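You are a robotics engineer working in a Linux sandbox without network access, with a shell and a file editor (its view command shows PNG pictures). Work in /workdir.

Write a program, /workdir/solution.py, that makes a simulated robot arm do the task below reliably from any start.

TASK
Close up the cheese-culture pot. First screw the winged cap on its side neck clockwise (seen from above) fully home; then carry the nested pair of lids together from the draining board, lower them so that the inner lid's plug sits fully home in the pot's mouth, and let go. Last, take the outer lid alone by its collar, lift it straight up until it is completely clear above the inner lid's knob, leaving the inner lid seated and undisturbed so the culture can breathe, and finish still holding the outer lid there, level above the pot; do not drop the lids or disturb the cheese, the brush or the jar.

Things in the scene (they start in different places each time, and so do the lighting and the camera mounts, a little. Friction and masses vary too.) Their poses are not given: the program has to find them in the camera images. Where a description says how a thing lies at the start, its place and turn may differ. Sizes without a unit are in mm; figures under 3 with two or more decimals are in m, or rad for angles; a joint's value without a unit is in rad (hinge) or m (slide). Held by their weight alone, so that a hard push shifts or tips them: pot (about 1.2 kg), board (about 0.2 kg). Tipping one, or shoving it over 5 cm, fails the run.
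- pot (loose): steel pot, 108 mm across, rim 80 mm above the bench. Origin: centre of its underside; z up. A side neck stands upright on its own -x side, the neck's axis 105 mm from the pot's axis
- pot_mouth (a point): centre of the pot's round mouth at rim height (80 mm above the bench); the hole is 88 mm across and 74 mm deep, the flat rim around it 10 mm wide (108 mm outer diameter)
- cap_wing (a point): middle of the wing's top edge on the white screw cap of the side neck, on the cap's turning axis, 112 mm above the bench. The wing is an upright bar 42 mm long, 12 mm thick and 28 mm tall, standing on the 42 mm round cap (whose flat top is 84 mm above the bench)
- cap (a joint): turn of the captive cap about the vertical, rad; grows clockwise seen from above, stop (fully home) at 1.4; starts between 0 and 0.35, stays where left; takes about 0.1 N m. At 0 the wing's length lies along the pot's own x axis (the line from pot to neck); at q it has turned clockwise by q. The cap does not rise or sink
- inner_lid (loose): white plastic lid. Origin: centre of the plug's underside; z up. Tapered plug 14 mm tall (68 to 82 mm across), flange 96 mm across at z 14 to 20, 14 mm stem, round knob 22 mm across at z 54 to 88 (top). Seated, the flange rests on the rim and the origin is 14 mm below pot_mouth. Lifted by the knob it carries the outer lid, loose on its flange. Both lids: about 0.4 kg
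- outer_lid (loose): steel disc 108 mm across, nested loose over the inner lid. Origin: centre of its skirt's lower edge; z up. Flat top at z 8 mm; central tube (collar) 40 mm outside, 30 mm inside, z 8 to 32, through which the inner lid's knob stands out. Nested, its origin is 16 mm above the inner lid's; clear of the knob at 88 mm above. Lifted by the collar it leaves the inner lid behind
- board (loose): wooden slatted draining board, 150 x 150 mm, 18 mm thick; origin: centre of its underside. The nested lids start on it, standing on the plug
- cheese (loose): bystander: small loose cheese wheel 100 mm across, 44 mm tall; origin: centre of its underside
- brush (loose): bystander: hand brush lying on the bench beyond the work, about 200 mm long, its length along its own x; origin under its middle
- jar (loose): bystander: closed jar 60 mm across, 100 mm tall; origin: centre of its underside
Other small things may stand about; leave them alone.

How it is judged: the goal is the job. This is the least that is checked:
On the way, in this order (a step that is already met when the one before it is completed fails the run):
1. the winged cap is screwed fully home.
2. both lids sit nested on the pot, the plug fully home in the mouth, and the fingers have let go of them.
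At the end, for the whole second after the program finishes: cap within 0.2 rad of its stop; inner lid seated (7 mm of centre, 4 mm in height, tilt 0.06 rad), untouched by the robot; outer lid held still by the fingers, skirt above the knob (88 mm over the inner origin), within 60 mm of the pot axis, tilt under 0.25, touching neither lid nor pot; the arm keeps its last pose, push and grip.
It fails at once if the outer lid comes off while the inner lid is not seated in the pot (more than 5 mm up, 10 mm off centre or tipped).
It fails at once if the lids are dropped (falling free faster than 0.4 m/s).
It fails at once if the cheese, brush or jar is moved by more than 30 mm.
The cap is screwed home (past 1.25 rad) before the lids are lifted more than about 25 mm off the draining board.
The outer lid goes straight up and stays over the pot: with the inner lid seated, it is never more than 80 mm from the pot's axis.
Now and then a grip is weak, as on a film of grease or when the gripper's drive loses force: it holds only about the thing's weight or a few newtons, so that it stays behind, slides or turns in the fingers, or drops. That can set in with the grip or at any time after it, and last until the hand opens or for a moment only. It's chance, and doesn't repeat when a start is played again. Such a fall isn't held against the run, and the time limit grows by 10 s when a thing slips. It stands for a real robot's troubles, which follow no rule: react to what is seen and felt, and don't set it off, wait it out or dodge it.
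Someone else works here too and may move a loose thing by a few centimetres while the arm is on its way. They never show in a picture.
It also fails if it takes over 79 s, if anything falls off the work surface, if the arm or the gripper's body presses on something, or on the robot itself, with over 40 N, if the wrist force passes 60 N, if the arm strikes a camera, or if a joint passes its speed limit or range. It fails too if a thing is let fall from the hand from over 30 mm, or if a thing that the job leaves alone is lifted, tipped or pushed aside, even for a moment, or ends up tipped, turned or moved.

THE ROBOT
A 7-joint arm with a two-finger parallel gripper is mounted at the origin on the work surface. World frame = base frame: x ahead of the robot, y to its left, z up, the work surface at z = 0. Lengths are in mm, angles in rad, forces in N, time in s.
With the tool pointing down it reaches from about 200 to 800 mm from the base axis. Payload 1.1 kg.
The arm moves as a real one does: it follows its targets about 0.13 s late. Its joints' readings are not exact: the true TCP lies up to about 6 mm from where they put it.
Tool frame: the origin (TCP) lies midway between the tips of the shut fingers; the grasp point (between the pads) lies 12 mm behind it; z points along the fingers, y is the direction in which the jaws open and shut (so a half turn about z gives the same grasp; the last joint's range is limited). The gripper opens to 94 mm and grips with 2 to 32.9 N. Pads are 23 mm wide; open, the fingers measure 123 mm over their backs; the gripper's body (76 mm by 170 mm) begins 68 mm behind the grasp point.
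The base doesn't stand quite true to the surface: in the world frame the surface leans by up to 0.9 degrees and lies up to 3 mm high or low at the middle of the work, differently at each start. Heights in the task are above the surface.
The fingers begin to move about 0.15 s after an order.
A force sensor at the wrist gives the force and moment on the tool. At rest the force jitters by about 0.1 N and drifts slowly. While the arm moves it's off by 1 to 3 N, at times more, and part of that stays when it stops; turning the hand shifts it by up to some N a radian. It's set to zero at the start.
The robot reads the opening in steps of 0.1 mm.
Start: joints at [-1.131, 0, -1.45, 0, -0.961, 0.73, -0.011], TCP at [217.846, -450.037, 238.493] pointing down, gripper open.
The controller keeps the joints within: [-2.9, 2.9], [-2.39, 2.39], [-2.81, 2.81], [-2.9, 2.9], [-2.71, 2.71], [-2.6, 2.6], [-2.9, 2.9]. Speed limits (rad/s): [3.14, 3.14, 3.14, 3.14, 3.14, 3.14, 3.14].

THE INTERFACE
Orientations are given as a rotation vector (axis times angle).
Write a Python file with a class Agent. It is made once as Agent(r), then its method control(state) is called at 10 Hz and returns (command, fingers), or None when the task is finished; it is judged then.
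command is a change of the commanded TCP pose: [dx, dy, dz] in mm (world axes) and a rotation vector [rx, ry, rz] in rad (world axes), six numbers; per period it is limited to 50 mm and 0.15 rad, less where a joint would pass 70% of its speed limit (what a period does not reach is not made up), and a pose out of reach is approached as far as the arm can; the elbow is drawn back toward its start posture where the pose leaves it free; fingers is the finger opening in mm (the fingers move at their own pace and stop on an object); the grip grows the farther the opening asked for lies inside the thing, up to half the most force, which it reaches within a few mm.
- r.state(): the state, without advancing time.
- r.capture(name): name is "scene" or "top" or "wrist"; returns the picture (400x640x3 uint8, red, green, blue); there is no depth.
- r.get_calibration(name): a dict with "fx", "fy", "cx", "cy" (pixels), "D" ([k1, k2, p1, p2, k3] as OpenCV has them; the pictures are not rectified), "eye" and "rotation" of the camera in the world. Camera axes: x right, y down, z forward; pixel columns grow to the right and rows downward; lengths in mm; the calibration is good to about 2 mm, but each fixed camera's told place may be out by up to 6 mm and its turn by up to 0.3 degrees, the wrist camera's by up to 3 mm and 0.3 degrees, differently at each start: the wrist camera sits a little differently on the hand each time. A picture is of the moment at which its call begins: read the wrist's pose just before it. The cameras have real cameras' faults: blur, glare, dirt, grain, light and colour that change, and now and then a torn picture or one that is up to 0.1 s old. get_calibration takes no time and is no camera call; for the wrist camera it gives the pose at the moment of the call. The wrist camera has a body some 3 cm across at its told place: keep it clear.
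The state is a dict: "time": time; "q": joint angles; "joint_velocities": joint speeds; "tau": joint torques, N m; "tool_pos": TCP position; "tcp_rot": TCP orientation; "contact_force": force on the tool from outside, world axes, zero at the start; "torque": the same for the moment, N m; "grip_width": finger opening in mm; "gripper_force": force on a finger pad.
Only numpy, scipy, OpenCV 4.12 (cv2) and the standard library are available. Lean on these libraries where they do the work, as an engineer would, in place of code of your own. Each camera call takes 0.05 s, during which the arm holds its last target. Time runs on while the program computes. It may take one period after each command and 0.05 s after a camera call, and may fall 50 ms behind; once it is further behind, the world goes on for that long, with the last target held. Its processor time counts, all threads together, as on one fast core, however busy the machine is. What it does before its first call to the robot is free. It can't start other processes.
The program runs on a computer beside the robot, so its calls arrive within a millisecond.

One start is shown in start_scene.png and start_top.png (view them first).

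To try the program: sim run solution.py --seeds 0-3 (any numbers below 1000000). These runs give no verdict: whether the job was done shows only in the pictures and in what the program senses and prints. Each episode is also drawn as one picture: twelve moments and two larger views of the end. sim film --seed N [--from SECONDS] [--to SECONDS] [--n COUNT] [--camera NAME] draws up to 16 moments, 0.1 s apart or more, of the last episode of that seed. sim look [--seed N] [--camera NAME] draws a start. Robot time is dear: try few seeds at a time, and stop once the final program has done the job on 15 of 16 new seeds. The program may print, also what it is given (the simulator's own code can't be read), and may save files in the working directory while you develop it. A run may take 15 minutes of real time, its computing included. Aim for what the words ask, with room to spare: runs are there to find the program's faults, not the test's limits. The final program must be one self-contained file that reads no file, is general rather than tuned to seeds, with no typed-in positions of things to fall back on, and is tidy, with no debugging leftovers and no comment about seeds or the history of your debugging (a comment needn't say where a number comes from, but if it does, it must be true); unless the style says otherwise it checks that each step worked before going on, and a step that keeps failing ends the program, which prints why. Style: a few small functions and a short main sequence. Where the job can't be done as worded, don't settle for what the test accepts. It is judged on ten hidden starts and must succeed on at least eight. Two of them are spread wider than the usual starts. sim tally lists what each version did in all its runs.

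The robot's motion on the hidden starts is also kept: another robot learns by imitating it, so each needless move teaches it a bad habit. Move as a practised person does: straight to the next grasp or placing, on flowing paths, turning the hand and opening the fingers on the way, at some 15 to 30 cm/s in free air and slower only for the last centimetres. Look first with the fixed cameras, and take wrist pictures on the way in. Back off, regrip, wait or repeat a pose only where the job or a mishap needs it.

View /workdir/start_scene.png

View /workdir/start_top.png

```bash
cd /workdir; ls -la; sim --help; sim run --help; sim look --help; sim film --help; nproc; python3 -c "import cv2,scipy,numpy;print(cv2.__version__,scipy.__version__,numpy.__version__)"
```

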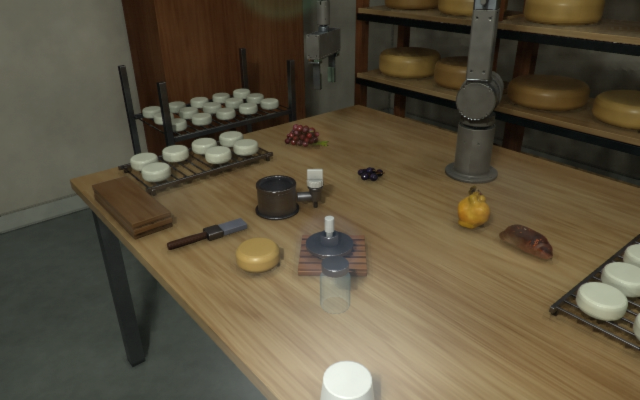

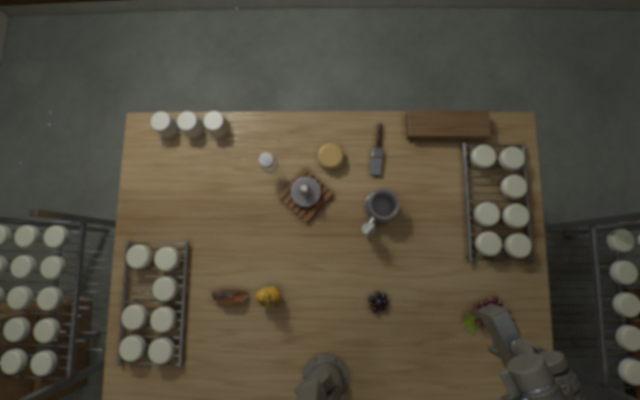

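```text
total 576
drwxr-xr-x  3 agent agent   4096 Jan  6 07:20 .
drwxr-xr-x 23 root  root    4096 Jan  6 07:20 ..
drwxr-xr-x  2 agent agent   4096 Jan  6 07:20 pics
-rw-r--r--  1 agent agent 307929 Jan  1  1970 start_scene.png
-rw-r--r--  1 agent agent 264399 Jan  1  1970 start_top.png
usage: sim [-h] {run,look,film,tally} ...

positional arguments:
  {run,look,film,tally}

options:
  -h, --help            show this help message and exit
usage: sim run [-h] [--seeds SEEDS] [--film] program

positional arguments:
  program

options:
  -h, --help     show this help message and exit
  --seeds SEEDS
  --film
usage: sim look [-h] [--seed SEED] [--camera CAMERA]

options:
  -h, --help       show this help message and exit
  --seed SEED
  --camera CAMERA
usage: sim film [-h] [--seed SEED] [--from START] [--to STOP] [--n N]
                [--camera CAMERA]

options:
  -h, --help       show this help message and exit
  --seed SEED
  --from START
  --to STOP
  --n N
  --camera CAMERA
4
4.12.0 1.16.1 2.3.5
```

```bash
cd /workdir; mkdir -p d; cat > grab.py <<'E'
import numpy as np, cv2, pickle, time, os
class Agent:
    def __init__(s,r):
        s.r=r
    def control(s,st):
        r=s.r; out={'st':st}
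        for n in ('scene','top','wrist'):
            out[n+'_c']=r.get_calibration(n); out[n]=[r.capture(n) for _ in range(2)]
        k=len([f for f in os.listdir('d') if f.startswith('g')])
        pickle.dump(out,open('d/g%d.pkl'%k,'wb'))
        print(k,st); 
        for n in ('scene','top','wrist'): print(n,out[n+'_c'])
        return None
E
sim run grab.py --seeds 0-0; ls d pics; sim tally
```

```text
seed 0: ran (1.6 s)
  peaks (forces smoothed over 0.04 s; joint_speed as a share of its limit): {'wrist_N': 0.02, 'joint_speed': 0.0}
  printed:
    0 {'time': 0.0, 'q': array([-1.13050118e+00,  9.75219301e-04, -1.45152268e+00,  9.13996921e-05,
           -9.61322134e-01,  7.29592146e-01, -1.04918989e-02]), 'joint_velocities': array([-0.00397089, -0.00166794, -0.0024783 , -0.00029391,  0.00118266,
            0.00610699,  0.00011189]), 'tau': array([-1.37233708e-01, -1.56270348e+01,  1.58263437e+01, -4.35312384e-01,
            1.35235321e+00, -2.19146727e-04,  6.61902955e-02]), 'tool_pos': array([ 217.69107658, -449.62416715,  237.67643999]), 'tcp_rot': array([-1.66798090e+00, -2.66047544e+00, -1.66271448e-03]), 'contact_force': array([0., 0., 0.]), 'torque': array([-0.00286695, -0.00185445, -0.00431235]), 'gripper_force': 0.0, 'grip_width': 94.01}
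    scene {'fx': 505.22222222222223, 'fy': 504.7888888888889, 'cx': 319.55555555555554, 'cy': 195.2111111111111, 'D': array([0., 0., 0., 0., 0.]), 'eye': array([1274.21449057,  833.62889803,  663.77490305]), 'rotation': array([-0.80225749, -2.29161729,  1.36340649])}
    top {'fx': 333.7142857142857, 'fy': 333.7142857142857, 'cx': 323.5, 'cy': 205.7857142857143, 'D': array([-0.0309,  0.    ,  0.    ,  0.    ,  0.    ]), 'eye': array([ 430.26658386,  -20.80887273, 1222.73737421]), 'rotation': array([-2.13139017,  2.14810293, -0.15640751])}
    wrist {'fx': 360.3333333333333, 'fy': 360.1666666666667, 'cx': 320.3333333333333, 'cy': 199.83333333333334, 'D': array([-0.028 ,  0.0185,  0.    ,  0.    ,  0.    ]), 'eye': array([ 232.22695404, -530.56235261,  390.14875373]), 'rotation': array([ 0.68172973, -2.96787704, -0.43837125])}
1 run
d:
g0.pkl

pics:
version 1, grab.py: 1 runs, on seeds 0; peak wrist force 0 N, highest fall 0 mm, largest shift of a thing to be left alone 0 mm
The program as it stands hasn't run.
```

```bash
cd /workdir; sim run grab.py --seeds 1-7 | grep -E "seed|scene|top|wrist \{" | cut -c1-400; cat > v.py <<'E'
import pickle,cv2,numpy as np
from scipy.spatial.transform import Rotation as R
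def proj(c,P):
    Rm=R.from_rotvec(c['rotation']).as_matrix()
    K=np.array([[c['fx'],0,c['cx']],[0,c['fy'],c['cy']],[0,0,1]])
    return cv2.projectPoints(((np.asarray(P,float).reshape(-1,3)-c['eye'])@Rm),np.zeros(3),np.zeros(3),K,c['D'])[0].reshape(-1,2)
for cam,(x0,x1,y0,y1),s in (('scene',(160,480,130,330),2),('top',(200,460,100,290),2.5)):
    ims=[cv2.resize(pickle.load(open(f'd/g{k}.pkl','rb'))[cam][0][y0:y1,x0:x1,::-1],None,fx=s,fy=s,interpolation=cv2.INTER_CUBIC) for k in range(8)]
    cv2.imwrite(f'd/{cam}.png',np.vstack([np.hstack(ims[i:i+2]) for i in range(0,8,2)]))
cv2.imwrite('d/w.png',pickle.load(open(f'd/g0.pkl','rb'))['wrist'][0][...,::-1])
E
python3 v.py; ls pics
```

View /workdir/d/scene.png

View /workdir/d/top.png

View /workdir/d/w.png

```text
seed 1: ran (1.6 s)
    scene {'fx': 505.22222222222223, 'fy': 504.7888888888889, 'cx': 319.55555555555554, 'cy': 195.2111111111111, 'D': array([0., 0., 0., 0., 0.]), 'eye': array([1284.41492192,  818.22963733,  606.57811684]), 'rotation': array([-0.81098077, -2.25224097,  1.38425266])}
    top {'fx': 333.7142857142857, 'fy': 333.7142857142857, 'cx': 323.5, 'cy': 205.7857142857143, 'D': array([-0.0309,  0.    ,  0.    ,  0.    ,  0.    ]), 'eye': array([4.27879170e+02, 9.94099543e-01, 1.24323508e+03]), 'rotation': array([-2.12189919,  2.16518853, -0.15792392])}
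    wrist {'fx': 360.3333333333333, 'fy': 360.1666666666667, 'cx': 320.3333333333333, 'cy': 199.83333333333334, 'D': array([-0.028 ,  0.0185,  0.    ,  0.    ,  0.    ]), 'eye': array([ 232.21904715, -530.56637933,  390.14719858]), 'rotation': array([ 0.68170775, -2.96787437, -0.43836845])}
seed 2: ran (1.6 s)
    scene {'fx': 505.22222222222223, 'fy': 504.7888888888889, 'cx': 319.55555555555554, 'cy': 195.2111111111111, 'D': array([0., 0., 0., 0., 0.]), 'eye': array([1291.64105081,  838.58605679,  650.07207375]), 'rotation': array([-0.83566438, -2.28821214,  1.39192372])}
    top {'fx': 333.7142857142857, 'fy': 333.7142857142857, 'cx': 323.5, 'cy': 205.7857142857143, 'D': array([-0.0309,  0.    ,  0.    ,  0.    ,  0.    ]), 'eye': array([ 420.58522405,    3.96045016, 1245.57828213]), 'rotation': array([-2.16263083,  2.12885124, -0.18762223])}
    wrist {'fx': 360.3333333333333, 'fy': 360.1666666666667, 'cx': 320.3333333333333, 'cy': 199.83333333333334, 'D': array([-0.028 ,  0.0185,  0.    ,  0.    ,  0.    ]), 'eye': array([ 232.23080977, -530.56112959,  390.14680329]), 'rotation': array([ 0.68173465, -2.96787749, -0.43837275])}
seed 3: ran (1.6 s)
    scene {'fx': 505.22222222222223, 'fy': 504.7888888888889, 'cx': 319.55555555555554, 'cy': 195.2111111111111, 'D': array([0., 0., 0., 0., 0.]), 'eye': array([1282.94039208,  827.06621189,  652.86880875]), 'rotation': array([-0.83622557, -2.2930146 ,  1.38303196])}
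    top {'fx': 333.7142857142857, 'fy': 333.7142857142857, 'cx': 323.5, 'cy': 205.7857142857143, 'D': array([-0.0309,  0.    ,  0.    ,  0.    ,  0.    ]), 'eye': array([ 418.36817794,   -5.24598959, 1242.55022843]), 'rotation': array([-2.16644897,  2.11803543, -0.13746006])}
    wrist {'fx': 360.3333333333333, 'fy': 360.1666666666667, 'cx': 320.3333333333333, 'cy': 199.83333333333334, 'D': array([-0.028 ,  0.0185,  0.    ,  0.    ,  0.    ]), 'eye': array([ 232.23440658, -530.56122962,  390.14408961]), 'rotation': array([ 0.68174598, -2.96787907, -0.43837617])}
seed 4: ran (1.6 s)
    scene {'fx': 505.22222222222223, 'fy': 504.7888888888889, 'cx': 319.55555555555554, 'cy': 195.2111111111111, 'D': array([0., 0., 0., 0., 0.]), 'eye': array([1295.77155959,  856.63268171,  635.52818547]), 'rotation': array([-0.82891474, -2.24701647,  1.40243278])}
    top {'fx': 333.7142857142857, 'fy': 333.7142857142857, 'cx': 323.5, 'cy': 205.7857142857143, 'D': array([-0.0309,  0.    ,  0.    ,  0.    ,  0.    ]), 'eye': array([ 424.49372801,   -9.82976002, 1249.14444765]), 'rotation': array([-2.14728946,  2.12401583, -0.15185279])}
    wrist {'fx': 360.3333333333333, 'fy': 360.1666666666667, 'cx': 320.3333333333333, 'cy': 199.83333333333334, 'D': array([-0.028 ,  0.0185,  0.    ,  0.    ,  0.    ]), 'eye': array([ 232.21933662, -530.56670692,  390.1459321 ]), 'rotation': array([ 0.68171007, -2.96787507, -0.43836912])}
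seed 5: ran (1.6 s)
    scene {'fx': 505.22222222222223, 'fy': 504.7888888888889, 'cx': 319.55555555555554, 'cy': 195.2111111111111, 'D': array([0., 0., 0., 0., 0.]), 'eye': array([1280.54757098,  818.62591885,  649.72525696]), 'rotation': array([-0.76395578, -2.28890405,  1.37507879])}
    top {'fx': 333.7142857142857, 'fy': 333.7142857142857, 'cx': 323.5, 'cy': 205.7857142857143, 'D': array([-0.0309,  0.    ,  0.    ,  0.    ,  0.    ]), 'eye': array([ 422.73876113,   -4.06208537, 1231.51048019]), 'rotation': array([-2.13013771,  2.16407084, -0.16410252])}
    wrist {'fx': 360.3333333333333, 'fy': 360.1666666666667, 'cx': 320.3333333333333, 'cy': 199.83333333333334, 'D': array([-0.028 ,  0.0185,  0.    ,  0.    ,  0.    ]), 'eye': array([ 232.22992384, -530.56073038,  390.14874376]), 'rotation': array([ 0.68173311, -2.96787686, -0.43837248])}
seed 6: ran (1.6 s)
    scene {'fx': 505.22222222222223, 'fy': 504.7888888888889, 'cx': 319.55555555555554, 'cy': 195.2111111111111, 'D': array([0., 0., 0., 0., 0.]), 'eye': array([1282.60803401,  831.65763287,  644.09496943]), 'rotation': array([-0.80843292, -2.27513805,  1.37712701])}
    top {'fx': 333.7142857142857, 'fy': 333.7142857142857, 'cx': 323.5, 'cy': 205.7857142857143, 'D': array([-0.0309,  0.    ,  0.    ,  0.    ,  0.    ]), 'eye': array([ 462.78535911,  -17.40904413, 1238.51208906]), 'rotation': array([-2.17024084,  2.14283184, -0.13489275])}
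    wrist {'fx': 360.3333333333333, 'fy': 360.1666666666667, 'cx': 320.3333333333333, 'cy': 199.83333333333334, 'D': array([-0.028 ,  0.0185,  0.    ,  0.    ,  0.    ]), 'eye': array([ 232.22069665, -530.56509662,  390.14836235]), 'rotation': array([ 0.68171275, -2.96787469, -0.43836963])}
seed 7: ran (1.6 s)
    scene {'fx': 505.22222222222223, 'fy': 504.7888888888889, 'cx': 319.55555555555554, 'cy': 195.2111111111111, 'D': array([0., 0., 0., 0., 0.]), 'eye': array([1263.89703233,  814.36196915,  631.34534668]), 'rotation': array([-0.83292235, -2.2808971 ,  1.40279924])}
    top {'fx': 333.7142857142857, 'fy': 333.7142857142857, 'cx': 323.5, 'cy': 205.7857142857143, 'D': array([-0.0309,  0.    ,  0.    ,  0.    ,  0.    ]), 'eye': array([ 400.63032499,  -24.37869682, 1225.1024821 ]), 'rotation': array([-2.14837723,  2.08983596, -0.15453579])}
    wrist {'fx': 360.3333333333333, 'fy': 360.1666666666667, 'cx': 320.3333333333333, 'cy': 199.83333333333334, 'D': array([-0.028 ,  0.0185,  0.    ,  0.    ,  0.    ]), 'eye': array([ 232.23126809, -530.56237215,  390.15542228]), 'rotation': array([ 0.68174264, -2.96788306, -0.43835668])}
```

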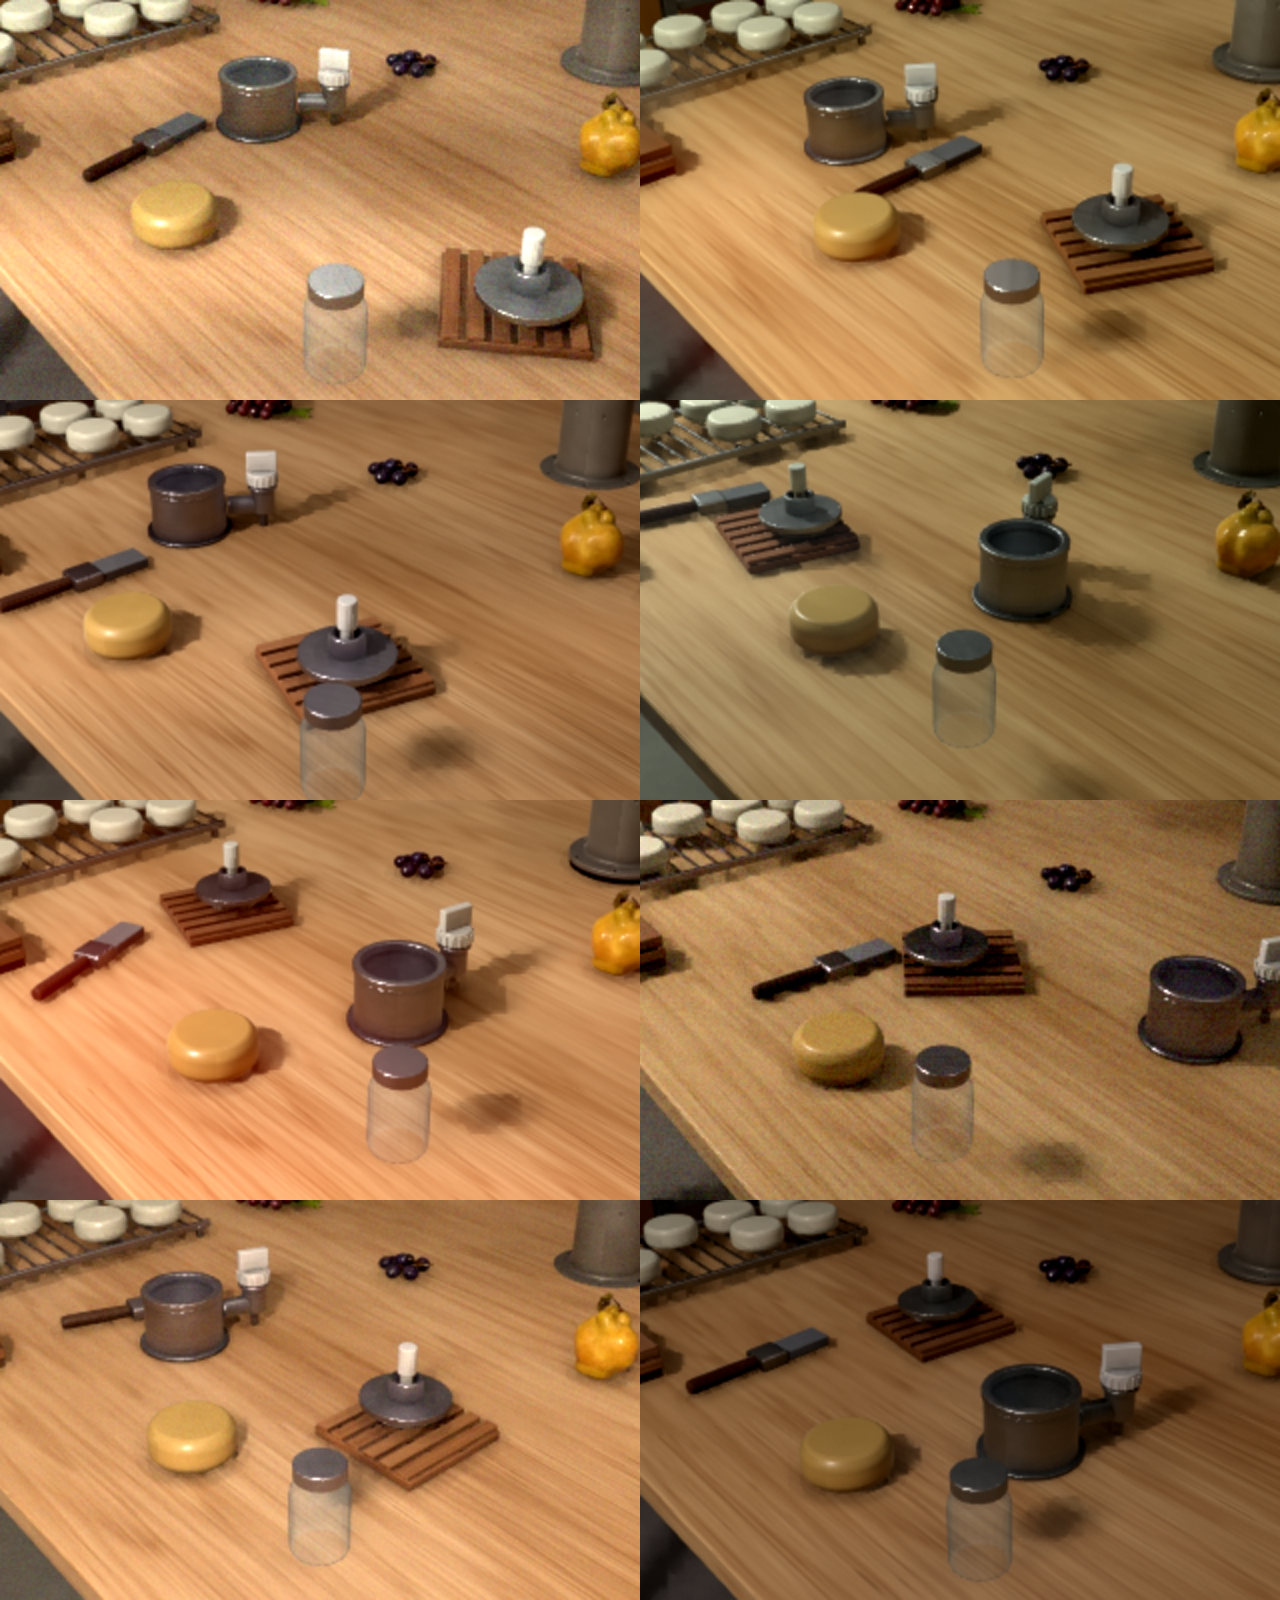

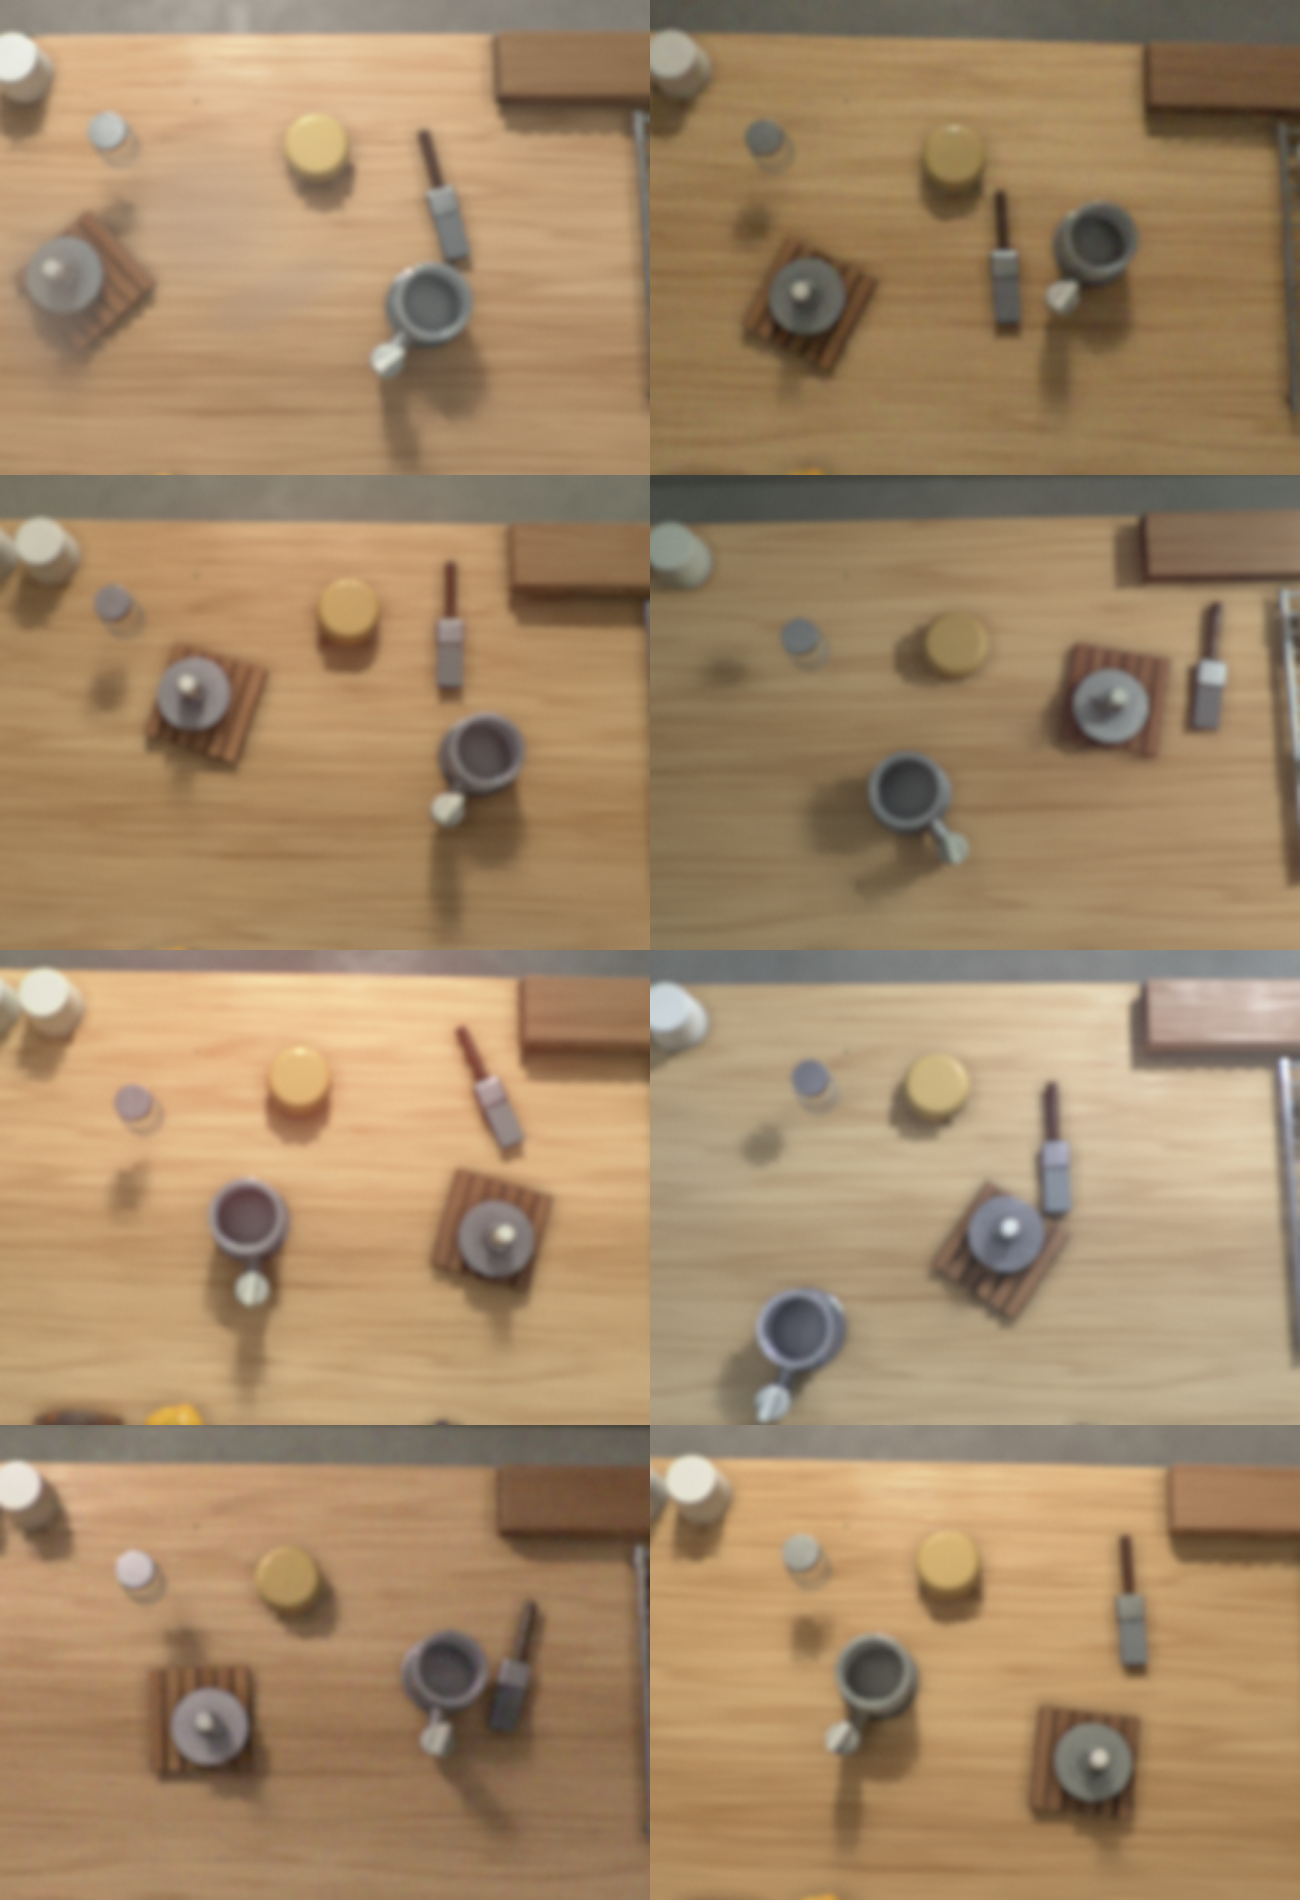

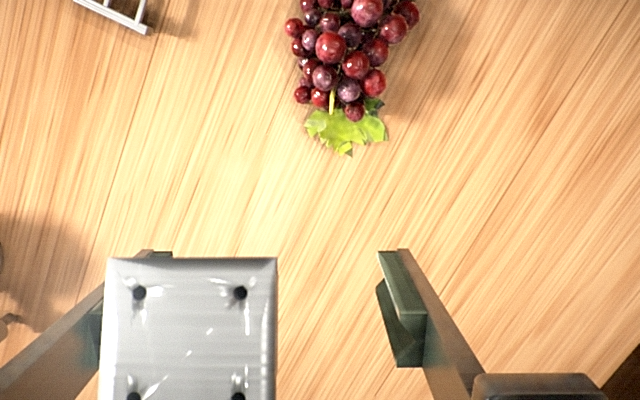

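```bash
cd /workdir; cat > t.py <<'E'
import pickle,numpy as np
from scipy.spatial.transform import Rotation as R
np.set_printoptions(precision=3,suppress=True)
g=pickle.load(open('d/g0.pkl','rb'));st=g['st'];c=g['wrist_c']
Rt=R.from_rotvec(st['tcp_rot']).as_matrix();Rc=R.from_rotvec(c['rotation']).as_matrix()
print(Rt);print(Rt.T@(c['eye']-st['tool_pos']));print(Rt.T@Rc)
import cv2
ims=[pickle.load(open(f'd/g{k}.pkl','rb'))['wrist'][0][...,::-1] for k in range(8)]
cv2.imwrite('d/w.png',np.vstack([np.hstack(ims[i:i+2]) for i in range(0,8,2)]))
E
python3 t.py
```

View /workdir/d/w.png

```text
[[-0.436  0.9   -0.001]
 [ 0.9    0.436  0.002]
 [ 0.002  0.    -1.   ]]
[ -78.908  -22.163 -152.618]
[[-0.001  0.958  0.287]
 [-1.    -0.001  0.   ]
 [ 0.    -0.287  0.958]]
```

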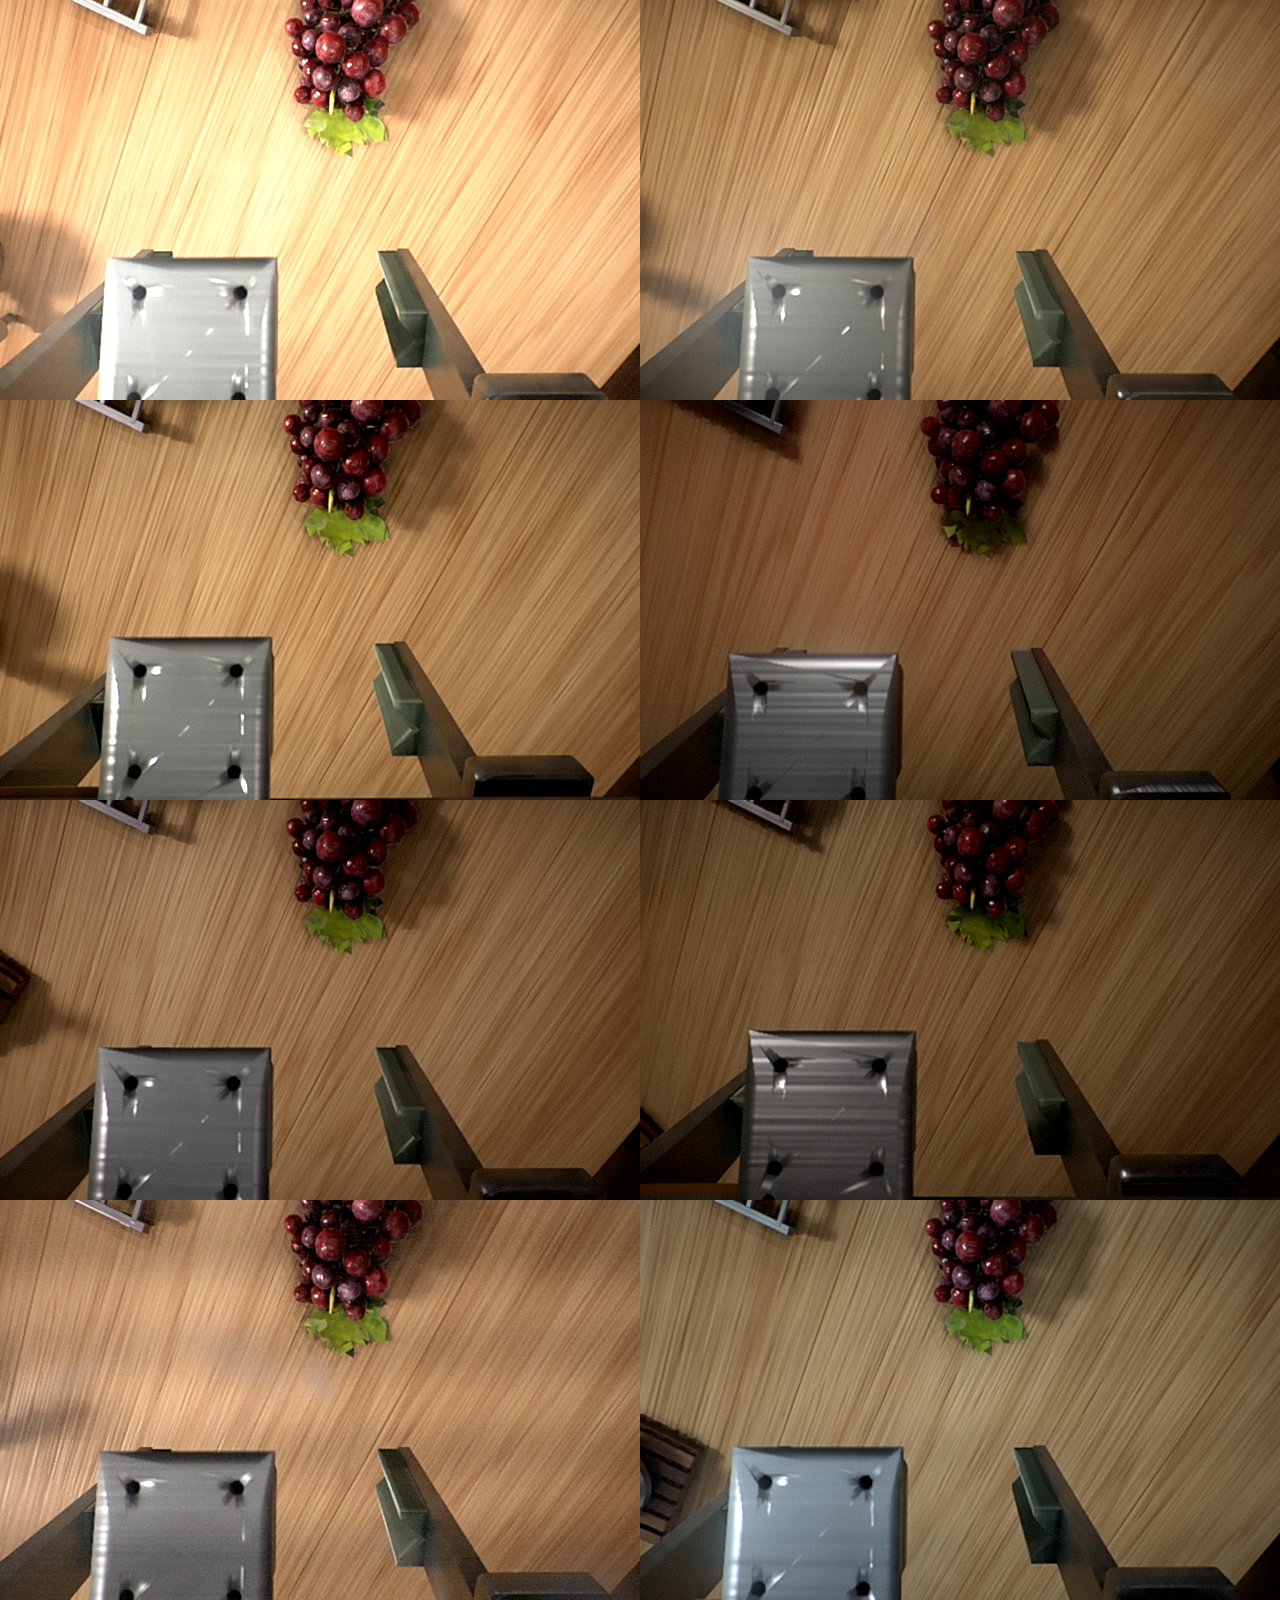

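```bash
cd /workdir; cat > vis.py <<'E'
import numpy as np, cv2
from scipy.spatial.transform import Rotation as R
class View:
    def __init__(s,img,c):
        s.img=img; s.c=c; s.eye=np.array(c['eye'],float); s.rot=R.from_rotvec(c['rotation']).as_matrix()
    def project(s,P):
        c=s.c; p=(P-s.eye)@s.rot; z=np.maximum(p[...,2],1.)
        x=p[...,0]/z; y=p[...,1]/z; r2=np.minimum(x*x+y*y,2); k=1+r2*(c['D'][0]+r2*c['D'][1])
        return np.stack([c['fx']*x*k+c['cx'],c['fy']*y*k+c['cy']],-1)
    def plan(s,z,xs,ys):
        X,Y=np.meshgrid(xs,ys,indexing='ij')
        uv=s.project(np.stack([X,Y,np.full_like(X,z)],-1)).astype(np.float32)
        return cv2.remap(s.img,uv,None,cv2.INTER_LINEAR,borderMode=cv2.BORDER_REPLICATE)
E
cat > t.py <<'E'
import pickle
from vis import *
xs=np.arange(150,850,3.);ys=np.arange(-500,500,3.)
rows=[]
for k in range(8):
    g=pickle.load(open(f'd/g{k}.pkl','rb'))
    v=View(g['top'][0],g['top_c']); p=v.plan(70,xs,ys)
    L=np.log(p.astype(np.float32)+8); b=L[...,2]-L[...,0]; l=L.mean(2)
    b-=np.median(b); l-=np.median(l)
    print(np.percentile(b,[5,90,99]))
    f=lambda a:cv2.cvtColor(np.clip(a,0,255).astype(np.uint8),cv2.COLOR_GRAY2BGR)
    rows.append(np.hstack([p[...,::-1],f(64+b*200),f(128+l*120)]))
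cv2.imwrite('d/o.png',np.vstack([np.hstack(rows[i:i+2]) for i in range(0,8,2)]))
E
python3 t.py
```

View /workdir/d/o.png

```text
[-0.05923223  0.09695148  0.44781256]
[-0.0822382   0.06130457  0.48552942]
[-0.08803129  0.09353828  0.44825559]
[-0.05442142  0.05132771  0.4649682 ]
[-0.10086727  0.05423069  0.39545345]
[-0.05072927  0.06969261  0.41815805]
[-0.07894325  0.05335259  0.44343288]
[-0.06814146  0.05315161  0.47540283]
```

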